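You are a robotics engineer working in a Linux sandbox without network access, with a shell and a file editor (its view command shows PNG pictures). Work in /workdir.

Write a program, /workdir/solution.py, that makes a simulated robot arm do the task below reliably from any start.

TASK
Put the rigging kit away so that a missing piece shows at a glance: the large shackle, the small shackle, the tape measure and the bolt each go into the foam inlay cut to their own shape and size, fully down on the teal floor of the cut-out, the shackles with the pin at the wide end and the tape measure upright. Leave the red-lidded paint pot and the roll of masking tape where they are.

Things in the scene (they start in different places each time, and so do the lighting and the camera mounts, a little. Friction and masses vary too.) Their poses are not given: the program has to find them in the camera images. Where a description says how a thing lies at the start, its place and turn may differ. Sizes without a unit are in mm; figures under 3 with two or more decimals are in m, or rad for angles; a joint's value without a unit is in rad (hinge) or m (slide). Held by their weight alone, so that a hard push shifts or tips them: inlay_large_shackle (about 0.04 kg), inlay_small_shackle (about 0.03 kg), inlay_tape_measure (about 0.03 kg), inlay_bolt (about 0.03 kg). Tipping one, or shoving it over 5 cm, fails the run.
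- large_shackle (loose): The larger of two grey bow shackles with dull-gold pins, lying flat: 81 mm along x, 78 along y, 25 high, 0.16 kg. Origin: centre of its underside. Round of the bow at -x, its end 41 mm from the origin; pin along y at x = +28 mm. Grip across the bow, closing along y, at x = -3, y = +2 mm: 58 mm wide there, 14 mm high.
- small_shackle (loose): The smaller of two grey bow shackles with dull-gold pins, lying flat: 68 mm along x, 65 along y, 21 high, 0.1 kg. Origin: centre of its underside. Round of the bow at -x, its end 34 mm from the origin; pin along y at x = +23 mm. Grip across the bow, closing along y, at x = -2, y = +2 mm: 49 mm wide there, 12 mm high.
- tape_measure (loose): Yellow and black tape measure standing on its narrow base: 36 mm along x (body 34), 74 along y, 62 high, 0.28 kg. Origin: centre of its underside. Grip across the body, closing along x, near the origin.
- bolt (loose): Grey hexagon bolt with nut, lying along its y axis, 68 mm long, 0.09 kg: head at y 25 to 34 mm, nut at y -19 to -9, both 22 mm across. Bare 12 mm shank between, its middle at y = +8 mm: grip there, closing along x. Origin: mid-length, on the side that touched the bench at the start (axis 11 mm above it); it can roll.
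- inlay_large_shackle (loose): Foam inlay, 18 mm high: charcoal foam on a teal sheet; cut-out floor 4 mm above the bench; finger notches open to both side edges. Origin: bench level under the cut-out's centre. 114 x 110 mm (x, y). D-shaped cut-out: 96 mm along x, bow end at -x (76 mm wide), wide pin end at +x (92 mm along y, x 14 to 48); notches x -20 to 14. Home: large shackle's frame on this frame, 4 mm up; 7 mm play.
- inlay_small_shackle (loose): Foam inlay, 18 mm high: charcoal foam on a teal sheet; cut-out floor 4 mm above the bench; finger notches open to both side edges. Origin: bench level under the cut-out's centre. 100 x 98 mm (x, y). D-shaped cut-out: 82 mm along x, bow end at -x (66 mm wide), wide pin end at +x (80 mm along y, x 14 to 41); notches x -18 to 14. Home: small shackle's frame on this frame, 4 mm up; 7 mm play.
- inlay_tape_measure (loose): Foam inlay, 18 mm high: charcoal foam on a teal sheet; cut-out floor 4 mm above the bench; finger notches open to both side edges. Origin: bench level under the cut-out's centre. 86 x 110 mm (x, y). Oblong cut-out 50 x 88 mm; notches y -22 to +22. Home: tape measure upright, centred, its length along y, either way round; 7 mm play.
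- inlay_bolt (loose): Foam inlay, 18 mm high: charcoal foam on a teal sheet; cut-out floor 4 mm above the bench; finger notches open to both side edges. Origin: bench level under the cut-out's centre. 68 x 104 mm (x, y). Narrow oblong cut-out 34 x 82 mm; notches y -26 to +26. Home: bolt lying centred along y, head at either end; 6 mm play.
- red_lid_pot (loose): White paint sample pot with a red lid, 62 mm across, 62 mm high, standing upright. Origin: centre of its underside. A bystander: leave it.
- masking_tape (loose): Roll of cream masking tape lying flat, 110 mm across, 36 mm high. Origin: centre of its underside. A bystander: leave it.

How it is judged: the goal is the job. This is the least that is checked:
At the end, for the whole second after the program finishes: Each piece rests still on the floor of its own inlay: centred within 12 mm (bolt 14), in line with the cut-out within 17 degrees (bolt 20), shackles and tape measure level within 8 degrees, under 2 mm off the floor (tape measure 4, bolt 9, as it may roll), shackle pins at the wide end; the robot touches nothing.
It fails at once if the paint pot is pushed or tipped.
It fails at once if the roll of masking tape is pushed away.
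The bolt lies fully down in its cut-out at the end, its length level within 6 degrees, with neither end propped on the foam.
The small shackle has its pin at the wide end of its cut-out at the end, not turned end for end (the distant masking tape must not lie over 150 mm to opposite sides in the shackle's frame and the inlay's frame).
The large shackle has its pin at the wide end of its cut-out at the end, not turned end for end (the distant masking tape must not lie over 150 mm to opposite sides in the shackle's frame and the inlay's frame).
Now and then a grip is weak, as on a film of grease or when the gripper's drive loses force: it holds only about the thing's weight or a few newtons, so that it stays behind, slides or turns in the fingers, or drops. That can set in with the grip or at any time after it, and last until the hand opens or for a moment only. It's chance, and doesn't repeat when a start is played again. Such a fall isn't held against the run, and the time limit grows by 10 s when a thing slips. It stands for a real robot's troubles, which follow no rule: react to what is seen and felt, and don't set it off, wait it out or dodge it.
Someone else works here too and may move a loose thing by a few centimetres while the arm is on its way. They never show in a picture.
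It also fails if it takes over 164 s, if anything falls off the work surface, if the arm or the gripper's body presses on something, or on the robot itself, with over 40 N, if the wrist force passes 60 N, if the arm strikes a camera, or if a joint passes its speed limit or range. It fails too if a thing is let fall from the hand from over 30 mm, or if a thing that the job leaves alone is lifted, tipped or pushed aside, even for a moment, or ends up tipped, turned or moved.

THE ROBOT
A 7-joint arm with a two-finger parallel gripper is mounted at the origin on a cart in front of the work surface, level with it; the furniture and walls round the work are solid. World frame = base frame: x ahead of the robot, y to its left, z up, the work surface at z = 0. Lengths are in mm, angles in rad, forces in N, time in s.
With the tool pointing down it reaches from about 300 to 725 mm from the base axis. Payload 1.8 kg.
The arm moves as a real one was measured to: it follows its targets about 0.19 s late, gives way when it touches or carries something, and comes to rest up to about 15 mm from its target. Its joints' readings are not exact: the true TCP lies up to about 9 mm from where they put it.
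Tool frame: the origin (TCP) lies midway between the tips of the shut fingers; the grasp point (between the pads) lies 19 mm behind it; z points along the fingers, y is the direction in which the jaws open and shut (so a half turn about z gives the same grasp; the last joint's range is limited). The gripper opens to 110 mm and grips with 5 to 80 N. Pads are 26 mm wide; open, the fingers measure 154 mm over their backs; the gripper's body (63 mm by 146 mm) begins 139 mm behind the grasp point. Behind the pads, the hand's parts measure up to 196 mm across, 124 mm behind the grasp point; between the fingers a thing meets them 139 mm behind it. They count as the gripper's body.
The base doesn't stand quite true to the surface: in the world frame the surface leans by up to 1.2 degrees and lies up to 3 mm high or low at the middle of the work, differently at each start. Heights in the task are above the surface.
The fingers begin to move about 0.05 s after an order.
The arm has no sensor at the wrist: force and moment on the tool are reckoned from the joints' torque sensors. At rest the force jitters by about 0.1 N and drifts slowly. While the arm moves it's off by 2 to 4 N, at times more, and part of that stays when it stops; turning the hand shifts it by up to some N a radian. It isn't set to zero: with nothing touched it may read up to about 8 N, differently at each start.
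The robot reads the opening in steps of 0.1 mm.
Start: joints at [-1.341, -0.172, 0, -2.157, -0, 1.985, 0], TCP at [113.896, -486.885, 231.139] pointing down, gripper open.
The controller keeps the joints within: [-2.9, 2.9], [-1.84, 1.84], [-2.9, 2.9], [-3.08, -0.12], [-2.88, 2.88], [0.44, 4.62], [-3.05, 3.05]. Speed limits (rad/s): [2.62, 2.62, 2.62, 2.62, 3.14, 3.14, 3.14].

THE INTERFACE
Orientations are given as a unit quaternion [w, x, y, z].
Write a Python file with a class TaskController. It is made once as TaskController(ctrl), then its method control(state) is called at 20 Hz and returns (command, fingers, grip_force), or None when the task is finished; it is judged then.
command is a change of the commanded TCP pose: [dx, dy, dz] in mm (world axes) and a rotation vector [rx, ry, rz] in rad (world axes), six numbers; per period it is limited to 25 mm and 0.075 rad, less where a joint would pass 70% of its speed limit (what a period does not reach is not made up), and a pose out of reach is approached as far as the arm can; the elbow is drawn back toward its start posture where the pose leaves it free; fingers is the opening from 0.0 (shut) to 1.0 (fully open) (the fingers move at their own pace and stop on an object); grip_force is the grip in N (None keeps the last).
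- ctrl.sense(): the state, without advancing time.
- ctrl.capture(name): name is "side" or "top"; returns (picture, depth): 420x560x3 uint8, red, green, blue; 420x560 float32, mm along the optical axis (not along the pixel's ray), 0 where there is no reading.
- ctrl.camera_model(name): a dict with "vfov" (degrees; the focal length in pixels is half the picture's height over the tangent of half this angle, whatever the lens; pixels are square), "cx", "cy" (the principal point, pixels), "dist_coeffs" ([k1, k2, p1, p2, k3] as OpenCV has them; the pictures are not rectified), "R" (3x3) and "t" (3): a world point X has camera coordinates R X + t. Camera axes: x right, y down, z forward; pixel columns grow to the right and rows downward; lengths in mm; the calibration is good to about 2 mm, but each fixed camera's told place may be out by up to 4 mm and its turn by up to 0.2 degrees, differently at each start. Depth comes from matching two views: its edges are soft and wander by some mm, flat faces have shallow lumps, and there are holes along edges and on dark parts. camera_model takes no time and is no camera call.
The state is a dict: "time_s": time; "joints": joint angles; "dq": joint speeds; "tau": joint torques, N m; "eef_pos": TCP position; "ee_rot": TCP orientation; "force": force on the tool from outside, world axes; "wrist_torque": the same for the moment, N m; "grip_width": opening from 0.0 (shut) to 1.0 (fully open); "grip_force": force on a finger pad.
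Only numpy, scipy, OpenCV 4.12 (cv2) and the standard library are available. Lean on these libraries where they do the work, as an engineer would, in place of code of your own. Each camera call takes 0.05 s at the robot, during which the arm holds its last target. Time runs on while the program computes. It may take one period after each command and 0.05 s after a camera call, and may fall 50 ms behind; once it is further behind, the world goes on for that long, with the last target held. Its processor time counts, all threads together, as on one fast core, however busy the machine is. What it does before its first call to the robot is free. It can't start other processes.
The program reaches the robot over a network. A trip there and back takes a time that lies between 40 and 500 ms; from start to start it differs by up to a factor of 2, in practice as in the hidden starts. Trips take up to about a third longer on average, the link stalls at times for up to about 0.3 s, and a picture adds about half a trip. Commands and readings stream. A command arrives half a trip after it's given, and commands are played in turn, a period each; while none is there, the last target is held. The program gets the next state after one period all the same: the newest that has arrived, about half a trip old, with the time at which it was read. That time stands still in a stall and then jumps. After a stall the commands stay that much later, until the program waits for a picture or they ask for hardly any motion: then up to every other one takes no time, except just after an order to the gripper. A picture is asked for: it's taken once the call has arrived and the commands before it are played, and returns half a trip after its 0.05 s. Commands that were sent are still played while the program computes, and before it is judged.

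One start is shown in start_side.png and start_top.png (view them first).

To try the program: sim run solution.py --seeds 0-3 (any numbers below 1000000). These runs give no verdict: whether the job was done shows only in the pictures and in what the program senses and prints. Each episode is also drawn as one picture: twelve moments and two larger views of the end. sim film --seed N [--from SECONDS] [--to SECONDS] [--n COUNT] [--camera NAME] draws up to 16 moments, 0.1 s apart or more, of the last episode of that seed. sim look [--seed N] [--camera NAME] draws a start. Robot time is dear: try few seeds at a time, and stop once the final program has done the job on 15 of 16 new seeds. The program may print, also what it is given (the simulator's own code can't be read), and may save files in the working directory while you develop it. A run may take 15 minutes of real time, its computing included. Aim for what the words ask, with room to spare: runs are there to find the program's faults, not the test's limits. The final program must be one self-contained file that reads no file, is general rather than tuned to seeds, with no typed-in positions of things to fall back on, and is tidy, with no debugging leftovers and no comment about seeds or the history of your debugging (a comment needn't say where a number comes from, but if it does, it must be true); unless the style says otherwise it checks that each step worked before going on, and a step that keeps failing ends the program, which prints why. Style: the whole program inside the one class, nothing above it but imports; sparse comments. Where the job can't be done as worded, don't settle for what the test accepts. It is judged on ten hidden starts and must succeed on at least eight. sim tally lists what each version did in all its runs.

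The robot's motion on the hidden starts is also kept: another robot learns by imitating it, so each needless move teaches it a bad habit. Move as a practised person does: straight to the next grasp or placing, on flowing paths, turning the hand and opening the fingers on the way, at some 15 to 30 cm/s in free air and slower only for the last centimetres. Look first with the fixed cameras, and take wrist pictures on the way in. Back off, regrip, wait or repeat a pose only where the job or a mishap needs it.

View /workdir/start_side.png

View /workdir/start_top.png

```bash
cd /workdir; ls -la; sim --help; sim run --help; sim look --help; sim film --help; nproc; python3 -c "import sys,numpy,scipy,cv2;print(sys.version,numpy.__version__,scipy.__version__,cv2.__version__)"; python3 -c "import matplotlib"
```

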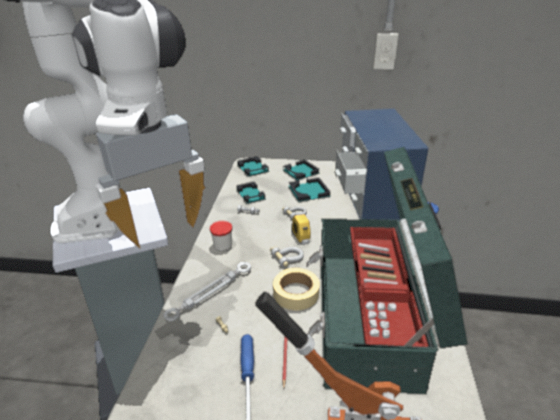

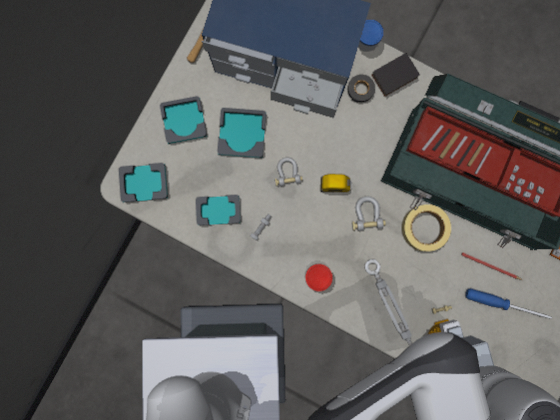

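```text
total 692
drwxr-xr-x  3 agent agent   4096 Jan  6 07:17 .
drwxr-xr-x 23 root  root    4096 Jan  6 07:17 ..
drwxr-xr-x  2 agent agent   4096 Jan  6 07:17 pics
-rw-r--r--  1 agent agent 358458 Jan  1  1970 start_side.png
-rw-r--r--  1 agent agent 335578 Jan  1  1970 start_top.png
usage: sim [-h] {run,look,film,tally} ...

positional arguments:
  {run,look,film,tally}

options:
  -h, --help            show this help message and exit
usage: sim run [-h] [--seeds SEEDS] [--film] program

positional arguments:
  program

options:
  -h, --help     show this help message and exit
  --seeds SEEDS
  --film
usage: sim look [-h] [--seed SEED] [--camera CAMERA]

options:
  -h, --help       show this help message and exit
  --seed SEED
  --camera CAMERA
usage: sim film [-h] [--seed SEED] [--from START] [--to STOP] [--n N]
                [--camera CAMERA]

options:
  -h, --help       show this help message and exit
  --seed SEED
  --from START
  --to STOP
  --n N
  --camera CAMERA
4
3.13.15 (main, Aug  5 2026, 12:25:43) [GCC 15.3.0] 2.3.5 1.16.1 4.12.0
Traceback (most recent call last):
  File "<string>", line 1, in <module>
    import matplotlib
ModuleNotFoundError: No module named 'matplotlib'
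```

```bash
cd /workdir; mkdir -p data; cat > grab.py <<'E'
import numpy as np, pickle, time, os
class TaskController:
    def __init__(s, ctrl):
        s.c=ctrl
        d={}
        st=ctrl.sense(); print(st)
        for n in ("top","side"):
            d[n]=[ctrl.capture(n) for _ in range(3)]; d[n+"_m"]=ctrl.camera_model(n)
            print(d[n+"_m"], ctrl.sense()["time_s"])
        d["state"]=st
        pickle.dump(d,open("/workdir/data/g_%d.pkl"%(time.time_ns()),"wb"))
    def control(s,state):
        return None
E
time sim run grab.py --seeds 0-7; ls -la data pics
```

```text
seed 0: ran (4.08 s)
  peaks (forces smoothed over 0.04 s; joint_speed as a share of its limit): {'wrist_N': 0.13, 'joint_speed': 0.0}
  printed:
    {'time_s': 0.0, 'joints': array([-1.34100242e+00, -1.72601299e-01,  2.49521375e-04, -2.15582732e+00,
           -1.18582250e-07,  1.98525826e+00,  1.93074881e-05]), 'dq': array([-2.69796449e-03, -9.67138682e-06, -1.85594141e-03,  5.62114921e-04,
            1.14715287e-03,  3.30718537e-03,  6.41390919e-05]), 'tau': array([ -1.5158743 , -28.53520615,  -1.6726509 ,  27.55419606,
             0.42713867,   3.51931234,   0.12944317]), 'eef_pos': array([ 114.1362515 , -487.39503211,  232.01436206]), 'ee_rot': array([ 6.48117811e-04,  7.83580314e-01, -6.21289674e-01,  7.82872436e-04]), 'force': array([ 2.10255577,  2.43826406, -3.98184525]), 'wrist_torque': array([ 0.41086234, -0.15375176,  0.12156528]), 'grip_force': 0.0, 'grip_width': 0.9995294117647058}
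    {'vfov': 40.690142264663386, 'cx': 282.9674451300136, 'cy': 209.0137044351321, 'dist_coeffs': array([-0.00963685,  0.        ,  0.        ,  0.        ,  0.        ]), 'R': array([[ 0.0040801 , -0.99995039, -0.00908676],
           [-0.9942073 , -0.00308038, -0.10743538],
           [ 0.10740206,  0.00947247, -0.99417054]]), 't': array([-165.53372317,  473.33705935, 1304.02301303])} 1.2083
    {'vfov': 50.76561287729188, 'cx': 276.5149215783754, 'cy': 209.76263421077323, 'dist_coeffs': array([0.04858484, 0.        , 0.        , 0.        , 0.        ]), 'R': array([[ 0.92012664, -0.3908868 , -0.02396829],
           [-0.21932272, -0.46363565, -0.85845182],
           [ 0.32444494,  0.79514117, -0.51233387]]), 't': array([-493.27483138,   46.56920489, 1334.24877793])} 2.6417
seed 1: ran (3.17 s)
  peaks (forces smoothed over 0.04 s; joint_speed as a share of its limit): {'wrist_N': 0.06, 'joint_speed': 0.0}
  printed:
    {'time_s': 0.0, 'joints': array([-1.34099782e+00, -1.72599281e-01,  2.13778393e-04, -2.15584336e+00,
            3.52281300e-06,  1.98528645e+00, -5.22497137e-06]), 'dq': array([-0.00203102,  0.00056156,  0.00256589,  0.00230989,  0.00131047,
            0.00197482,  0.00108847]), 'tau': array([ 8.46613244e-01, -2.76683520e+01,  7.93887475e-01,  2.47769369e+01,
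            8.53455559e-01,  2.30211605e+00,  1.36655964e-02]), 'eef_pos': array([ 114.12357408, -487.40084824,  232.00826067]), 'ee_rot': array([ 6.47578159e-04,  7.83577966e-01, -6.21292626e-01,  7.89770851e-04]), 'force': array([-0.07972894, -3.46727708, -1.05760677]), 'wrist_torque': array([-0.00263969, -0.00987388,  0.01123352]), 'grip_force': 0.0, 'grip_width': 0.9995294117647058}
    {'vfov': 40.690142264663386, 'cx': 282.9674451300136, 'cy': 209.0137044351321, 'dist_coeffs': array([-0.00963685,  0.        ,  0.        ,  0.        ,  0.        ]), 'R': array([[-0.01920996, -0.99978525,  0.00777374],
           [-0.99759882,  0.01864933, -0.06669931],
           [ 0.06654001, -0.00903636, -0.99774284]]), 't': array([-174.98733313,  447.05189709, 1313.64863596])} 0.85
    {'vfov': 50.76561287729188, 'cx': 276.5149215783754, 'cy': 209.76263421077323, 'dist_coeffs': array([0.04858484, 0.        , 0.        , 0.        , 0.        ]), 'R': array([[ 0.92616825, -0.37635625, -0.02384021],
           [-0.22731105, -0.50670739, -0.83161127],
           [ 0.30090209,  0.7756311 , -0.55484623]]), 't': array([-496.91303953,   21.39232011, 1343.36665316])} 1.7667
seed 2: ran (3.58 s)
  peaks (forces smoothed over 0.04 s; joint_speed as a share of its limit): {'wrist_N': 0.08, 'joint_speed': 0.0}
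  printed:
    {'time_s': 0.0, 'joints': array([-1.34097353e+00, -1.72587007e-01,  2.79127912e-04, -2.15582758e+00,
           -1.00961599e-05,  1.98530326e+00,  2.97172040e-06]), 'dq': array([ 0.00163632,  0.00099291,  0.00138826, -0.00172944,  0.00117731,
            0.00013428,  0.00048644]), 'tau': array([-1.14174432e-01, -2.82821832e+01, -2.44874664e-01,  2.66482540e+01,
            5.11915500e-01,  2.88364619e+00,  2.52308594e-02]), 'eef_pos': array([ 114.16451435, -487.402909  ,  232.01107921]), 'ee_rot': array([ 6.63131932e-04,  7.83604657e-01, -6.21258945e-01,  7.90401564e-04]), 'force': array([-0.1715327 , -0.38165638, -3.72124404]), 'wrist_torque': array([ 0.05512199, -0.28784278,  0.02518103]), 'grip_force': 0.0, 'grip_width': 0.9995294117647058}
    {'vfov': 40.690142264663386, 'cx': 282.9674451300136, 'cy': 209.0137044351321, 'dist_coeffs': array([-0.00963685,  0.        ,  0.        ,  0.        ,  0.        ]), 'R': array([[-0.02896324, -0.99939427, -0.01929322],
           [-0.99383946,  0.03085721, -0.10644699],
           [ 0.10697785,  0.01609132, -0.99413118]]), 't': array([-162.88839944,  462.25249922, 1327.15363991])} 1.0333
    {'vfov': 50.76561287729188, 'cx': 276.5149215783754, 'cy': 209.76263421077323, 'dist_coeffs': array([0.04858484, 0.        , 0.        , 0.        , 0.        ]), 'R': array([[ 0.92613435, -0.37674018, -0.01849334],
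           [-0.20473161, -0.46090045, -0.8635136 ],
           [ 0.31679668,  0.80351578, -0.50398636]]), 't': array([-498.77583695,   64.08953917, 1340.35280102])} 2.175
seed 3: ran (3.12 s)
  peaks (forces smoothed over 0.04 s; joint_speed as a share of its limit): {'wrist_N': 0.07, 'joint_speed': 0.0}
  printed:
    {'time_s': 0.0, 'joints': array([-1.34098629e+00, -1.72600278e-01,  3.83138472e-04, -2.15583118e+00,
            1.99780296e-05,  1.98528268e+00,  6.87654181e-06]), 'dq': array([ 0.00022122,  0.00178854, -0.00065625, -0.00175396, -0.00035551,
           -0.00181832,  0.00039121]), 'tau': array([ -1.47040562, -25.81897663,  -1.73765086,  24.14477248,
             0.56565549,   2.43323641,   0.07149472]), 'eef_pos': array([ 114.21310255, -487.38396871,  232.01418977]), 'ee_rot': array([ 6.55916707e-04,  7.83627568e-01, -6.21230055e-01,  7.89163213e-04]), 'force': array([1.49832145, 0.75231998, 1.62113933]), 'wrist_torque': array([-0.01895328, -0.10276871,  0.05743376]), 'grip_force': 0.0, 'grip_width': 0.9995294117647058}
    {'vfov': 40.690142264663386, 'cx': 282.9674451300136, 'cy': 209.0137044351321, 'dist_coeffs': array([-0.00963685,  0.        ,  0.        ,  0.        ,  0.        ]), 'R': array([[-0.0123987 , -0.99986474, -0.01080579],
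           [-0.99380281,  0.01351592, -0.11033269],
           [ 0.11046381,  0.00937085, -0.99383597]]), 't': array([-169.3508445 ,  456.34990491, 1316.36344868])} 0.8417
    {'vfov': 50.76561287729188, 'cx': 276.5149215783754, 'cy': 209.76263421077323, 'dist_coeffs': array([0.04858484, 0.        , 0.        , 0.        , 0.        ]), 'R': array([[ 0.92883894, -0.36819066,  0.04115654],
           [-0.15792621, -0.49397611, -0.85501281],
           [ 0.33513808,  0.7876695 , -0.5169712 ]]), 't': array([-498.47513096,    7.04826806, 1336.491123  ])} 1.725
seed 4: ran (3.98 s)
  peaks (forces smoothed over 0.04 s; joint_speed as a share of its limit): {'wrist_N': 0.09, 'joint_speed': 0.0}
  printed:
    {'time_s': 0.0, 'joints': array([-1.34099503e+00, -1.72602528e-01,  2.09122746e-04, -2.15582485e+00,
            5.87858883e-06,  1.98527889e+00, -1.98240275e-05]), 'dq': array([-0.0006468 , -0.00068882, -0.00107374, -0.00012083,  0.00073054,
           -0.00123171, -0.00032301]), 'tau': array([  2.44279016, -27.23756644,   2.31125451,  25.29820699,
             1.79725467,   2.61000667,   0.22556473]), 'eef_pos': array([ 114.12470195, -487.40632529,  232.01798002]), 'ee_rot': array([ 6.50837007e-04,  7.83581644e-01, -6.21287977e-01,  7.96246384e-04]), 'force': array([-4.58900509, -1.07366876, -0.99157233]), 'wrist_torque': array([-0.19512888,  0.6527046 ,  0.23722557]), 'grip_force': 0.0, 'grip_width': 0.9995294117647058}
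    {'vfov': 40.690142264663386, 'cx': 282.9674451300136, 'cy': 209.0137044351321, 'dist_coeffs': array([-0.00963685,  0.        ,  0.        ,  0.        ,  0.        ]), 'R': array([[-0.03141778, -0.9994618 ,  0.00943583],
           [-0.99468973,  0.0303393 , -0.09834561],
           [ 0.0980064 , -0.01247552, -0.99510759]]), 't': array([-171.21988781,  485.76952521, 1298.83938009])} 1.2333
    {'vfov': 50.76561287729188, 'cx': 276.5149215783754, 'cy': 209.76263421077323, 'dist_coeffs': array([0.04858484, 0.        , 0.        , 0.        , 0.        ]), 'R': array([[ 0.92520864, -0.37934217,  0.0094069 ],
           [-0.19640658, -0.49994887, -0.84349012],
           [ 0.32467434,  0.77855677, -0.53706231]]), 't': array([-510.70482982,   39.36563621, 1336.18344288])} 2.5417
seed 5: ran (3.39 s)
  peaks (forces smoothed over 0.04 s; joint_speed as a share of its limit): {'wrist_N': 0.06, 'joint_speed': 0.0}
  printed:
    {'time_s': 0.0, 'joints': array([-1.34098439e+00, -1.72596317e-01,  2.46123510e-04, -2.15584761e+00,
            8.46018104e-06,  1.98527397e+00, -2.36492747e-05]), 'dq': array([-0.00134367, -0.00127663,  0.00096446,  0.00040151,  0.00104634,
           -0.00360437, -0.00160659]), 'tau': array([  0.57966096, -26.15028057,   0.35725908,  24.01203321,
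             0.97600277,   1.5558358 ,  -0.34477884]), 'eef_pos': array([ 114.14499446, -487.38920265,  232.00365626]), 'ee_rot': array([ 6.41855558e-04,  7.83597153e-01, -6.21268443e-01,  7.81744061e-04]), 'force': array([-0.10881475, -2.62528224, -0.75441404]), 'wrist_torque': array([-0.91186792,  0.14116557, -0.35026418]), 'grip_force': 0.0, 'grip_width': 0.9995294117647058}
    {'vfov': 40.690142264663386, 'cx': 282.9674451300136, 'cy': 209.0137044351321, 'dist_coeffs': array([-0.00963685,  0.        ,  0.        ,  0.        ,  0.        ]), 'R': array([[-0.01846165, -0.99971131, -0.0153772 ],
           [-0.99322466,  0.02010242, -0.11445817],
           [ 0.11473425,  0.01315993, -0.99330905]]), 't': array([-170.55618381,  467.30626905, 1324.01659145])} 1.0417
    {'vfov': 50.76561287729188, 'cx': 276.5149215783754, 'cy': 209.76263421077323, 'dist_coeffs': array([0.04858484, 0.        , 0.        , 0.        , 0.        ]), 'R': array([[ 0.93402143, -0.3563664 , -0.02463654],
           [-0.2007265 , -0.46654347, -0.86142096],
           [ 0.29548747,  0.80953084, -0.50729378]]), 't': array([-481.66644821,   44.20546036, 1346.79939517])} 1.9833
seed 6: ran (4.07 s)
  peaks (forces smoothed over 0.04 s; joint_speed as a share of its limit): {'wrist_N': 0.08, 'joint_speed': 0.0}
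  printed:
    {'time_s': 0.0, 'joints': array([-1.34101136e+00, -1.72609733e-01,  2.06967958e-04, -2.15583732e+00,
           -1.42203703e-05,  1.98529474e+00, -2.21241268e-06]), 'dq': array([ 0.00023052, -0.00099978, -0.00084237,  0.00047517,  0.00050692,
           -0.00111438,  0.00035302]), 'tau': array([  0.75682992, -26.48376975,   0.65113338,  26.08983014,
             0.54454584,   3.56589181,  -0.54966755]), 'eef_pos': array([ 114.11041013, -487.41062615,  232.0170895 ]), 'ee_rot': array([ 6.61193721e-04,  7.83572944e-01, -6.21298940e-01,  7.94792053e-04]), 'force': array([-0.6109484 ,  3.75342929,  0.28530935]), 'wrist_torque': array([ 0.58605636,  0.1378818 , -0.5476025 ]), 'grip_force': 0.0, 'grip_width': 0.9995294117647058}
    {'vfov': 40.690142264663386, 'cx': 282.9674451300136, 'cy': 209.0137044351321, 'dist_coeffs': array([-0.00963685,  0.        ,  0.        ,  0.        ,  0.        ]), 'R': array([[ 0.0229552 , -0.9997114 , -0.0070833 ],
           [-0.99599046, -0.02225584, -0.08664682],
           [ 0.08646417,  0.0090439 , -0.99621391]]), 't': array([-195.78880428,  449.76041949, 1338.17353582])} 1.3083
    {'vfov': 50.76561287729188, 'cx': 276.5149215783754, 'cy': 209.76263421077323, 'dist_coeffs': array([0.04858484, 0.        , 0.        , 0.        , 0.        ]), 'R': array([[ 0.92912138, -0.36963218, -0.0102718 ],
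           [-0.20350895, -0.48795998, -0.84881044],
           [ 0.30873542,  0.79073833, -0.52859751]]), 't': array([-490.38114244,   42.12966947, 1356.93727436])} 2.6417
seed 7: ran (3.39 s)
  peaks (forces smoothed over 0.04 s; joint_speed as a share of its limit): {'wrist_N': 0.05, 'joint_speed': 0.0}
  printed:
    {'time_s': 0.0, 'joints': array([-1.34099975e+00, -1.72584614e-01,  3.32483614e-04, -2.15585156e+00,
            5.95249678e-06,  1.98527613e+00, -2.98271748e-06]), 'dq': array([-1.82191697e-06,  3.65060622e-04,  2.30055496e-03, -2.11442261e-03,
            8.39575951e-04,  7.16004925e-04, -3.84178771e-05]), 'tau': array([ -0.41003668, -26.38233392,  -0.6465797 ,  24.12599414,
             0.64730911,   1.99562789,  -0.10146148]), 'eef_pos': array([ 114.17634287, -487.37968685,  231.99611787]), 'ee_rot': array([ 6.44336218e-04,  7.83612714e-01, -6.21248827e-01,  7.71164650e-04]), 'force': array([ 0.88914941, -2.54071998,  0.09068379]), 'wrist_torque': array([-0.29845342, -0.10377539, -0.1005637 ]), 'grip_force': 0.0, 'grip_width': 0.9995294117647058}
    {'vfov': 40.690142264663386, 'cx': 282.9674451300136, 'cy': 209.0137044351321, 'dist_coeffs': array([-0.00963685,  0.        ,  0.        ,  0.        ,  0.        ]), 'R': array([[-0.01678189, -0.99981303,  0.00960633],
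           [-0.99509784,  0.0157647 , -0.09763072],
           [ 0.09746102, -0.01119766, -0.99517635]]), 't': array([-192.00288534,  454.10884979, 1296.55091162])} 0.9917
    {'vfov': 50.76561287729188, 'cx': 276.5149215783754, 'cy': 209.76263421077323, 'dist_coeffs': array([0.04858484, 0.        , 0.        , 0.        , 0.        ]), 'R': array([[ 0.93243117, -0.36071069,  0.02144563],
           [-0.16013474, -0.46569061, -0.87033851],
           [ 0.32392744,  0.80809656, -0.49198675]]), 't': array([-492.66396773,   23.15121851, 1347.34857344])} 2.0
8 run
data:
total 77224
drwxr-xr-x 2 agent agent    4096 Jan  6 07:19 .
drwxr-xr-x 4 agent agent    4096 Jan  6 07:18 ..
-rw-r--r-- 1 agent agent 9880393 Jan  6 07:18 g_1799219930289991010.pkl
-rw-r--r-- 1 agent agent 9880393 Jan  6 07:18 g_1799219930562601287.pkl
-rw-r--r-- 1 agent agent 9880393 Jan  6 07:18 g_1799219930782763361.pkl
-rw-r--r-- 1 agent agent 9880393 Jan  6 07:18 g_1799219931819928448.pkl
-rw-r--r-- 1 agent agent 9880393 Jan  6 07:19 g_1799219954774072059.pkl
-rw-r--r-- 1 agent agent 9880393 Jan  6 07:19 g_1799219956050480757.pkl
-rw-r--r-- 1 agent agent 9880393 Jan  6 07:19 g_1799219957542742077.pkl
-rw-r--r-- 1 agent agent 9880393 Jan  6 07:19 g_1799219957549871526.pkl

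pics:
total 8
drwxr-xr-x 2 agent agent 4096 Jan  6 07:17 .
drwxr-xr-x 4 agent agent 4096 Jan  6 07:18 ..

real	0m56.256s
user	0m0.060s
sys	0m0.016s
```

```bash
cd /workdir; cat > util.py <<'E'
import numpy as np, cv2, pickle, glob
def load(i): return pickle.load(open(sorted(glob.glob('/workdir/data/g_*.pkl'))[i],'rb'))
def K(m):
    f=210/np.tan(np.radians(m['vfov'])/2)
    return np.array([[f,0,m['cx']],[0,f,m['cy']],[0,0,1]])
def cloud(d,m):
    u,v=np.meshgrid(np.arange(560.),np.arange(420.))
    n=cv2.undistortPoints(np.stack([u,v],-1).reshape(-1,1,2),K(m),m['dist_coeffs']).reshape(420,560,2)
    P=np.dstack([n,np.ones((420,560))])*d[...,None]
    return (P-m['t'])@m['R']
def proj(X,m):
    c=X@m['R'].T+m['t']; n=c[...,:2]/c[...,2:]
    r2=(n**2).sum(-1,keepdims=True); n=n*(1+m['dist_coeffs'][0]*r2)
    k=K(m); return (n*k[0,0]+k[:2,2]).astype(np.float32)
def ortho(img,m,x0,x1,y0,y1,z,s=1.,interp=cv2.INTER_CUBIC):
    x,y=np.meshgrid(np.arange(x1,x0,-s),np.arange(y1,y0,-s),indexing='ij')
    uv=proj(np.dstack([x,y,0*x+z]),m)
    return cv2.remap(img,uv[...,0],uv[...,1],interp)
E
python3 - <<'E'
from util import *
T=[]
for i in range(8):
    d=load(i); m=d['top_m']; T.append(d['top'][0][0][...,::-1])
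    print(-m['R'].T@m['t'], -d['side_m']['R'].T@d['side_m']['t'])
cv2.imwrite('a.png',np.vstack([np.hstack(T[:3]),np.hstack(T[3:6]),np.hstack(T[6:]+[T[0]*0])]))
d=load(0); m=d['top_m']; im,dp=d['top'][0]
Z=cloud(dp,m)[...,2]; C=cv2.applyColorMap(np.clip((Z+10)*5,0,255).astype(np.uint8),cv2.COLORMAP_TURBO); C[dp==0]=0
a=ortho(im[...,::-1].copy(),m,200,720,-550,300,10,.6); b=ortho(C,m,200,720,-550,300,10,.6,cv2.INTER_NEAREST)
cv2.imwrite('b.png',np.vstack([a,b]))
E
```

View /workdir/a.png

View /workdir/b.png

```text
[ 306.01155926 -187.83137055 1356.76968388] [   16.20715009 -1232.76550541   717.46929766]
[ 312.71096116 -198.4092044  1365.42756307] [   50.43526898 -1235.36462865   721.63768865]
[ 355.20674636 -171.41637007 1341.861878  ] [   60.86595687 -1218.13363072   751.30550248]
[ 331.21579545 -176.41976935 1345.77024993] [   31.19873639 -1232.1396198    711.73530733]
[ 350.51603315 -169.66194524 1341.87382109] [   46.41571531 -1214.34573699   755.6224467 ]
[ 336.74739821 -197.82480884 1370.6905696 ] [   45.26276402 -1233.68537618   747.99666794]
[ 322.29738556 -184.60753403 1336.47621584] [   26.63938153 -1255.71560275   693.59253941]
[ 309.08130838 -197.32489777 1366.02200747] [   60.79764545 -1241.30161315   709.43586913]
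```

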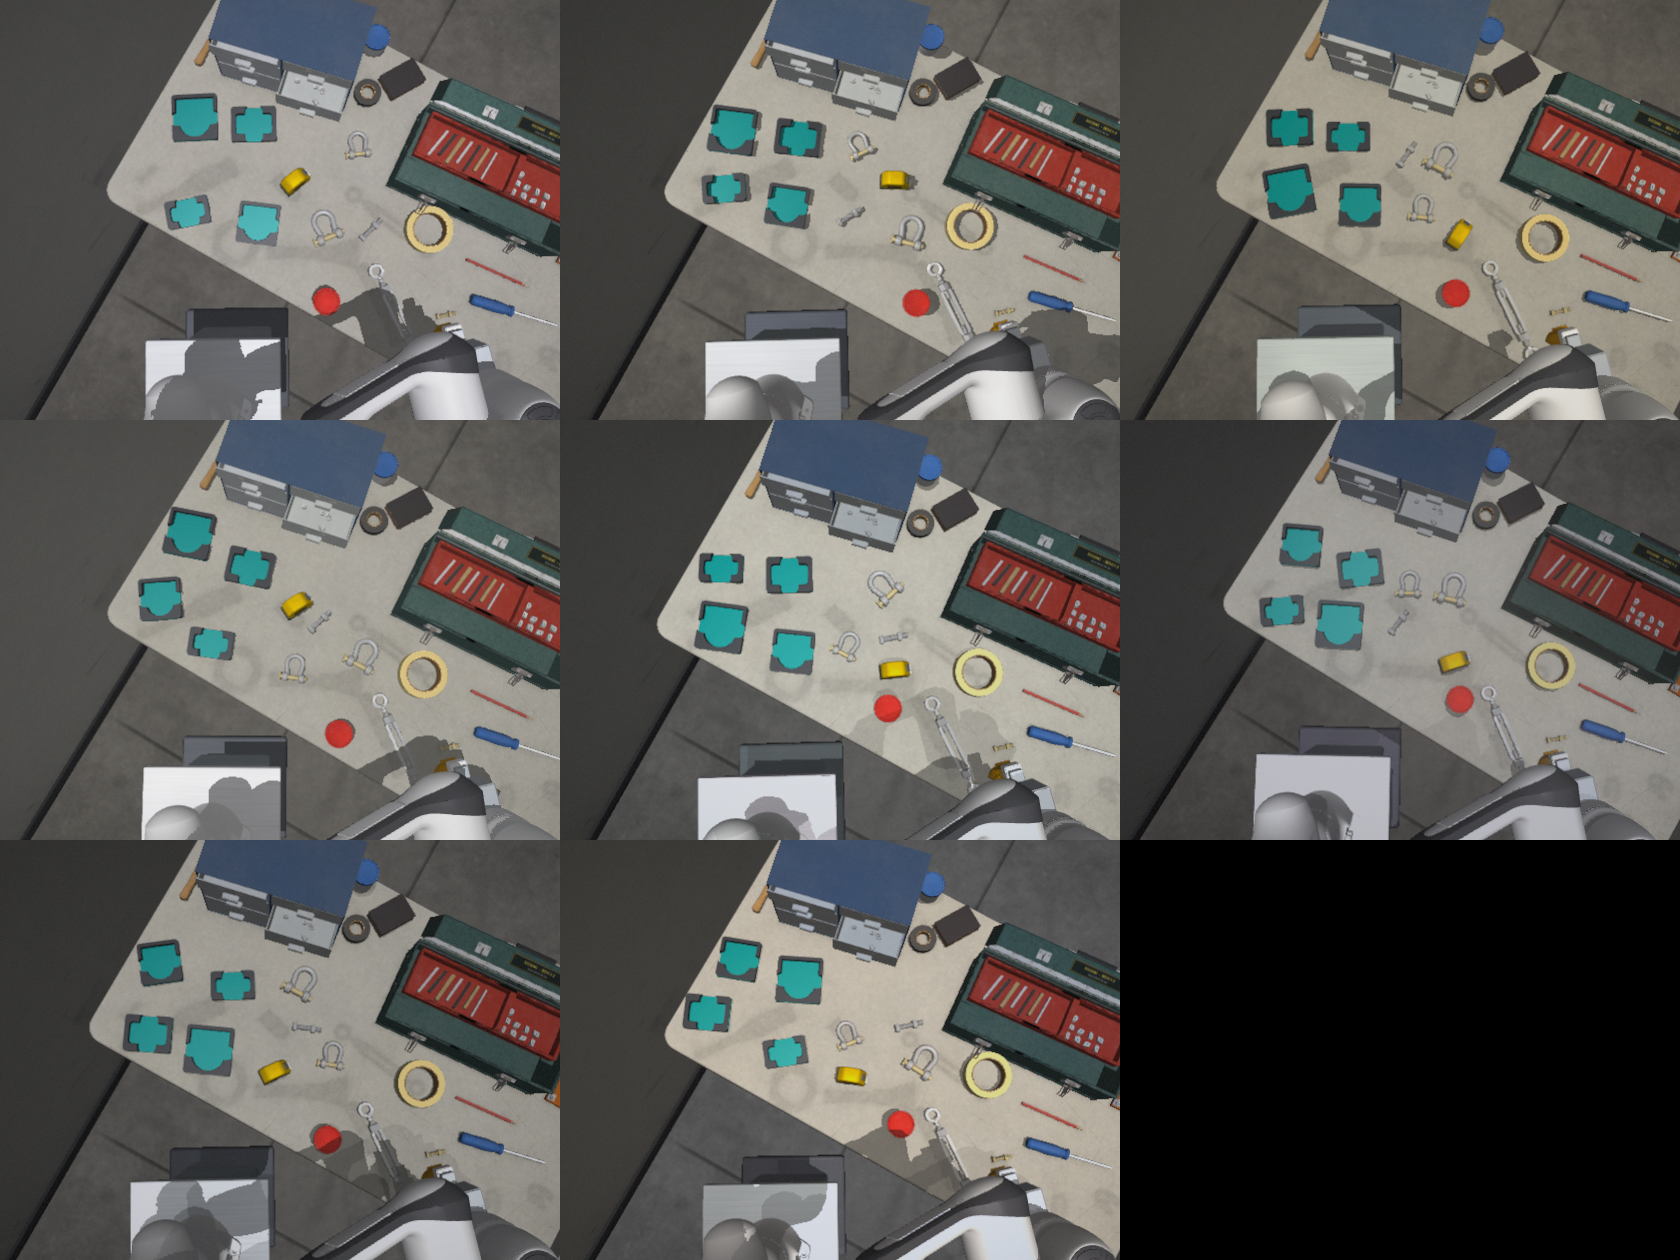

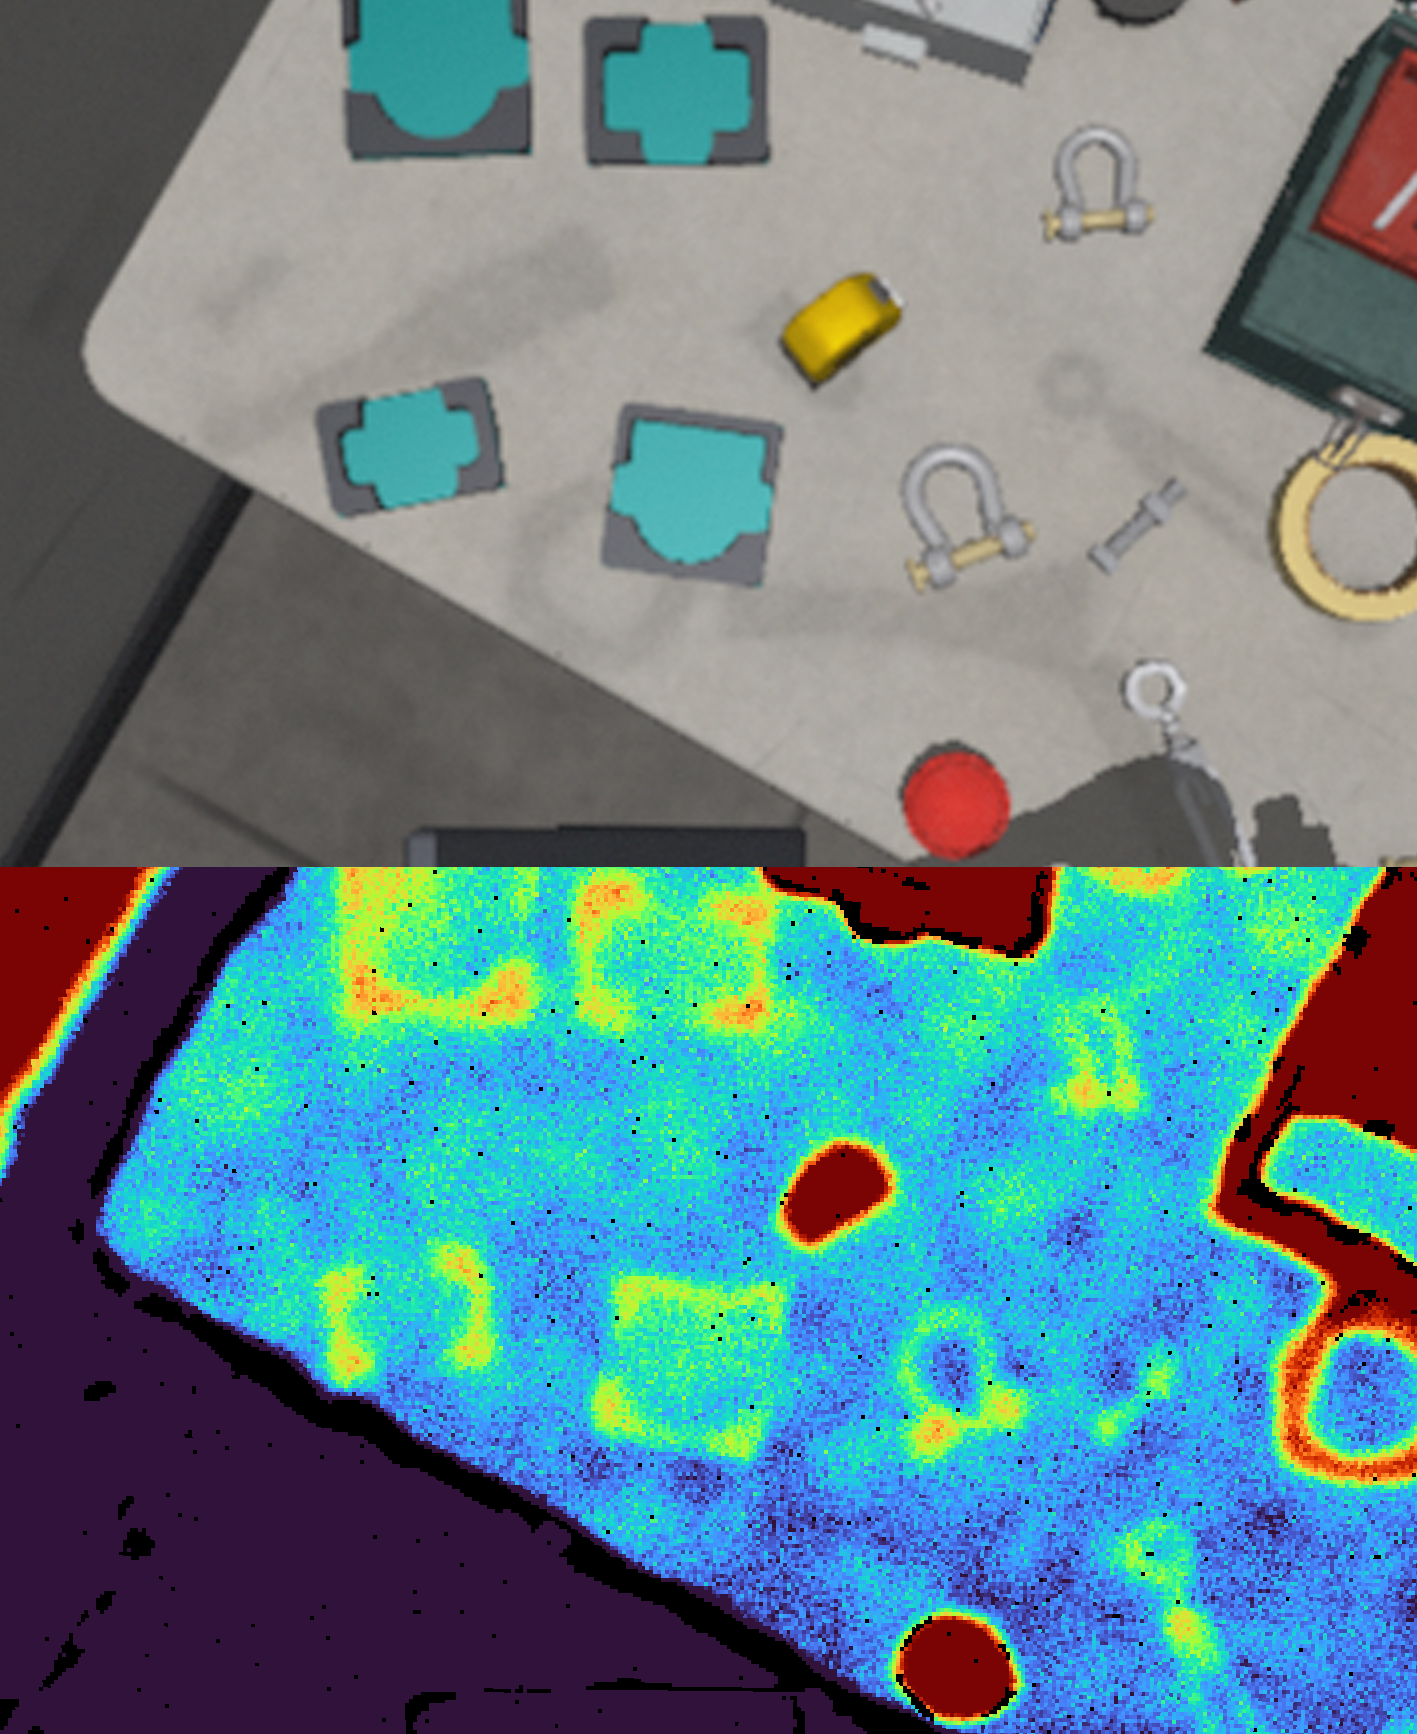

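```bash
cd /workdir; cat > exp1.py <<'E'
import numpy as np, pickle, time, os
from scipy.spatial.transform import Rotation as Ro
class TaskController:
    def __init__(s, ctrl):
        s.c=ctrl; s.st=ctrl.sense(); s.p=s.st['eef_pos'].copy(); s.R=Ro.from_quat(s.st['ee_rot'],scalar_first=True)
        s.g=s.run(); s.f=1.; s.log=[]; s.shots=[]
    def shot(s):
        s.shots.append(dict(top=s.c.capture('top'),side=s.c.capture('side'),st=s.c.sense(),p=s.p.copy()))
    def move(s,p,yaw,f,wait=20):
        R=Ro.from_euler('z',yaw)*Ro.from_euler('x',np.pi); p=np.array(p,float)
        d=p-s.p; r=(R*s.R.inv()).as_rotvec(); n=int(max(np.linalg.norm(d)/9,np.linalg.norm(r)/.04,10)); s.f=f
        u=np.linspace(0,1,n+1); u=np.diff(3*u*u-2*u**3)
        for k in u:
            s.p=s.p+d*k; s.R=Ro.from_rotvec(r*k)*s.R
            yield np.r_[d*k,r*k]
        for k in range(wait): yield np.zeros(6)
    def run(s):
        s.shot()
        for p,yaw,f in [((300,-380,160),-.7,.8),((450,-250,100),0,.8),((580,-250,100),0,.8),((580,-150,100),.8,.6),((450,-50,80),0,.55),((450,130,40),0,.55),((640,130,40),0,.55),((640,-10,40),0,.55),((640,-10,40),1.5,.3),((640,130,40),1.5,.3),((450,130,40),1.5,.3),((450,-20,80),1.5,0),((450,-20,80),0,1)]:
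            yield from s.move(p,yaw,f); s.shot(); print(np.round(s.st['eef_pos']-s.p,1),np.round((Ro.from_quat(s.st['ee_rot'],scalar_first=True)*s.R.inv()).as_rotvec(),3),np.round(s.st['joints'],2),np.round(s.st['force'],1))
        pickle.dump(dict(shots=s.shots,log=s.log,top_m=s.c.camera_model('top'),side_m=s.c.camera_model('side')),open('/workdir/data/e_%d.pkl'%time.time_ns(),'wb'))
    def control(s,st):
        s.st=st; c=next(s.g,None)
        if c is None: return None
        s.log.append((st,s.p.copy(),s.R.as_quat(),s.f))
        return c,s.f,20
E
time sim run exp1.py --seeds 1-2; ls pics data
```

```text
seed 1: ran (37.8 s, 0.06 s of it while the program computed)
  peaks (forces smoothed over 0.04 s; joint_speed as a share of its limit): {'wrist_N': 2.23, 'joint_speed': 0.43}
  printed:
    [-2.5  1.1  3. ] [ 0.002  0.018 -0.009] [-1.05 -0.15  0.15 -2.31  0.01  2.15 -0.2 ] [ 0.8  0.8 -2.5]
    [-2.5  6.1  1.1] [ 0.012  0.004 -0.017] [-0.7   0.01  0.2  -2.3   0.01  2.3  -0.49] [1.7 3.4 0.2]
    [ 4.6  2.  -1.4] [ 0.004 -0.021  0.006] [-0.53  0.34  0.13 -1.87 -0.04  2.22 -0.39] [ 2.1  3.  -0.2]
    [ 6.2  2.  -2.8] [ 0.01   0.006 -0.014] [-0.41  0.28  0.17 -1.95 -0.05  2.22 -1.  ] [ 0.3  5.1 -0.6]
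    [ 1.8 -3.8 -1.1] [-0.007  0.021  0.017] [-0.23 -0.09  0.12 -2.49  0.    2.38 -0.13] [ 1.5  3.  -0.9]
    [-3.8 -1.9  1.3] [0.001 0.011 0.005] [ 0.07  0.    0.21 -2.5   0.01  2.49  0.27] [ 1.4  2.4 -1.9]
    [ 2.6  2.7 -0.5] [ 0.012 -0.016 -0.015] [ 0.14  0.48  0.07 -1.81 -0.03  2.3   0.23] [ 0.4  1.3 -0.2]
    [10.7 -4.5 -4. ] [-0.016 -0.009 -0.004] [-0.01  0.47 -0.01 -1.82 -0.02  2.3   0.  ] [ 2.1 -0.2 -0.3]
    [ 9.5  2.1 -3.7] [ 0.005 -0.009 -0.014] [-0.15  0.47  0.14 -1.83 -0.08  2.3  -1.45] [-3.7  5.5 -1.4]
    [ 2.7 -2.6  0.2] [-0.005 -0.02   0.005] [ 0.1   0.47  0.11 -1.82 -0.08  2.3  -1.26] [-3.7  4.2 -0.8]
    [ 3.3 -3.2 -1.9] [-0.015  0.015  0.016] [ 0.2   0.03  0.08 -2.47 -0.02  2.48 -1.22] [-2.8  6.  -1.5]
    [10.2  0.9 -3.6] [-0.004 -0.009 -0.009] [ 0.06 -0.1  -0.1  -2.51 -0.02  2.42 -1.52] [-4.3  4.9 -1.4]
    [10.1 -2.7 -3.4] [-0.01  -0.009  0.019] [-0.06 -0.1   0.02 -2.51 -0.01  2.42 -0.05] [1.3 3.4 0.1]
seed 2: ran (40.56 s)
  peaks (forces smoothed over 0.04 s; joint_speed as a share of its limit): {'wrist_N': 2.29, 'joint_speed': 0.44}; upsets: ['large_shackle was moved 19 mm at 2.3 s']
  printed:
    [-2.8  1.   2.9] [ 0.002  0.019 -0.009] [-1.05 -0.15  0.15 -2.31  0.01  2.15 -0.2 ] [ 0.4 -0.  -3.8]
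    [-3.   6.3  1.3] [ 0.013  0.005 -0.018] [-0.71  0.01  0.21 -2.3   0.01  2.3  -0.49] [-1.5  0.7 -2.4]
    [ 4.4  2.1 -1.2] [ 0.004 -0.022  0.007] [-0.53  0.34  0.13 -1.87 -0.04  2.22 -0.39] [-0.2  1.4 -3.7]
    [ 6.2  2.1 -2.7] [ 0.011  0.006 -0.015] [-0.41  0.28  0.17 -1.95 -0.05  2.22 -1.  ] [-1.   1.  -3.5]
    [ 1.8 -3.9 -1.2] [-0.007  0.021  0.017] [-0.23 -0.09  0.12 -2.49  0.    2.38 -0.13] [ 1.   1.  -5.4]
    [-3.8 -2.2  1.3] [0.001 0.011 0.005] [ 0.06  0.    0.21 -2.5   0.01  2.49  0.27] [-0.5  1.  -4.3]
    [ 2.4  3.2 -0.4] [ 0.014 -0.015 -0.016] [ 0.13  0.48  0.07 -1.81 -0.03  2.3   0.24] [-0.6  0.7 -4.1]
    [10.7 -4.6 -4. ] [-0.016 -0.008 -0.004] [-0.01  0.47 -0.01 -1.82 -0.02  2.3   0.  ] [-0.3 -0.  -3.4]
    [ 9.4  2.3 -3.6] [ 0.006 -0.009 -0.014] [-0.15  0.47  0.15 -1.83 -0.08  2.3  -1.45] [-2.1 -0.7 -3.1]
    [ 2.7 -2.7  0.2] [-0.005 -0.02   0.006] [ 0.1   0.47  0.11 -1.82 -0.08  2.3  -1.26] [-1.2  0.3 -2.7]
    [ 3.7 -2.7 -3.1] [-0.014  0.016  0.017] [ 0.19  0.04  0.09 -2.46 -0.02  2.48 -1.22] [-1.1  1.6 -4.5]
    [10.1  0.8 -3.7] [-0.004 -0.009 -0.01 ] [ 0.06 -0.1  -0.1  -2.51 -0.02  2.42 -1.51] [-1.2 -0.2 -4.8]
    [10.  -2.7 -3.4] [-0.01  -0.009  0.019] [-0.06 -0.1   0.02 -2.51 -0.01  2.42 -0.05] [ 0.3  0.6 -2.8]
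seed 1 drawn, picture: /workdir/pics/film_10_1.png
seed 2 drawn, picture: /workdir/pics/film_10_2.png
2 run
data:
e_1799220144828501708.pkl
e_1799220158688840728.pkl
g_1799219930289991010.pkl
g_1799219930562601287.pkl
g_1799219930782763361.pkl
g_1799219931819928448.pkl
g_1799219954774072059.pkl
g_1799219956050480757.pkl
g_1799219957542742077.pkl
g_1799219957549871526.pkl

pics:
film_10_1.png
film_10_2.png

real	2m17.148s
user	0m0.055s
sys	0m0.026s
```

View /workdir/pics/film_10_1.png

```bash
cd /workdir; python3 - <<'E'
from util import *
d=pickle.load(open(sorted(glob.glob('data/e_*'))[0],'rb'))
for cam,h,z in (('top',50,3.3),('side',40,4.2)):
    T=[]
    for s in d['shots']:
        uv=proj(s['st']['eef_pos'],d[cam+'_m']); im=s[cam][0][...,::-1]
        c=uv-(np.array([0,15]) if cam=='side' else 0)
        M=np.array([[z,0,165-z*c[0]],[0,z,165-z*c[1]]]); o=cv2.warpAffine(im,M,(330,330),flags=cv2.INTER_CUBIC)
        p=M@np.r_[uv,1]; cv2.circle(o,tuple(int(x) for x in p),2,(255,0,255),-1); T.append(o)
    T.append(T[0]*0)
    cv2.imwrite(cam+'.png',np.vstack([np.hstack(T[i:i+5]) for i in (0,5,10)]))
E
```

View /workdir/top.png

View /workdir/side.png

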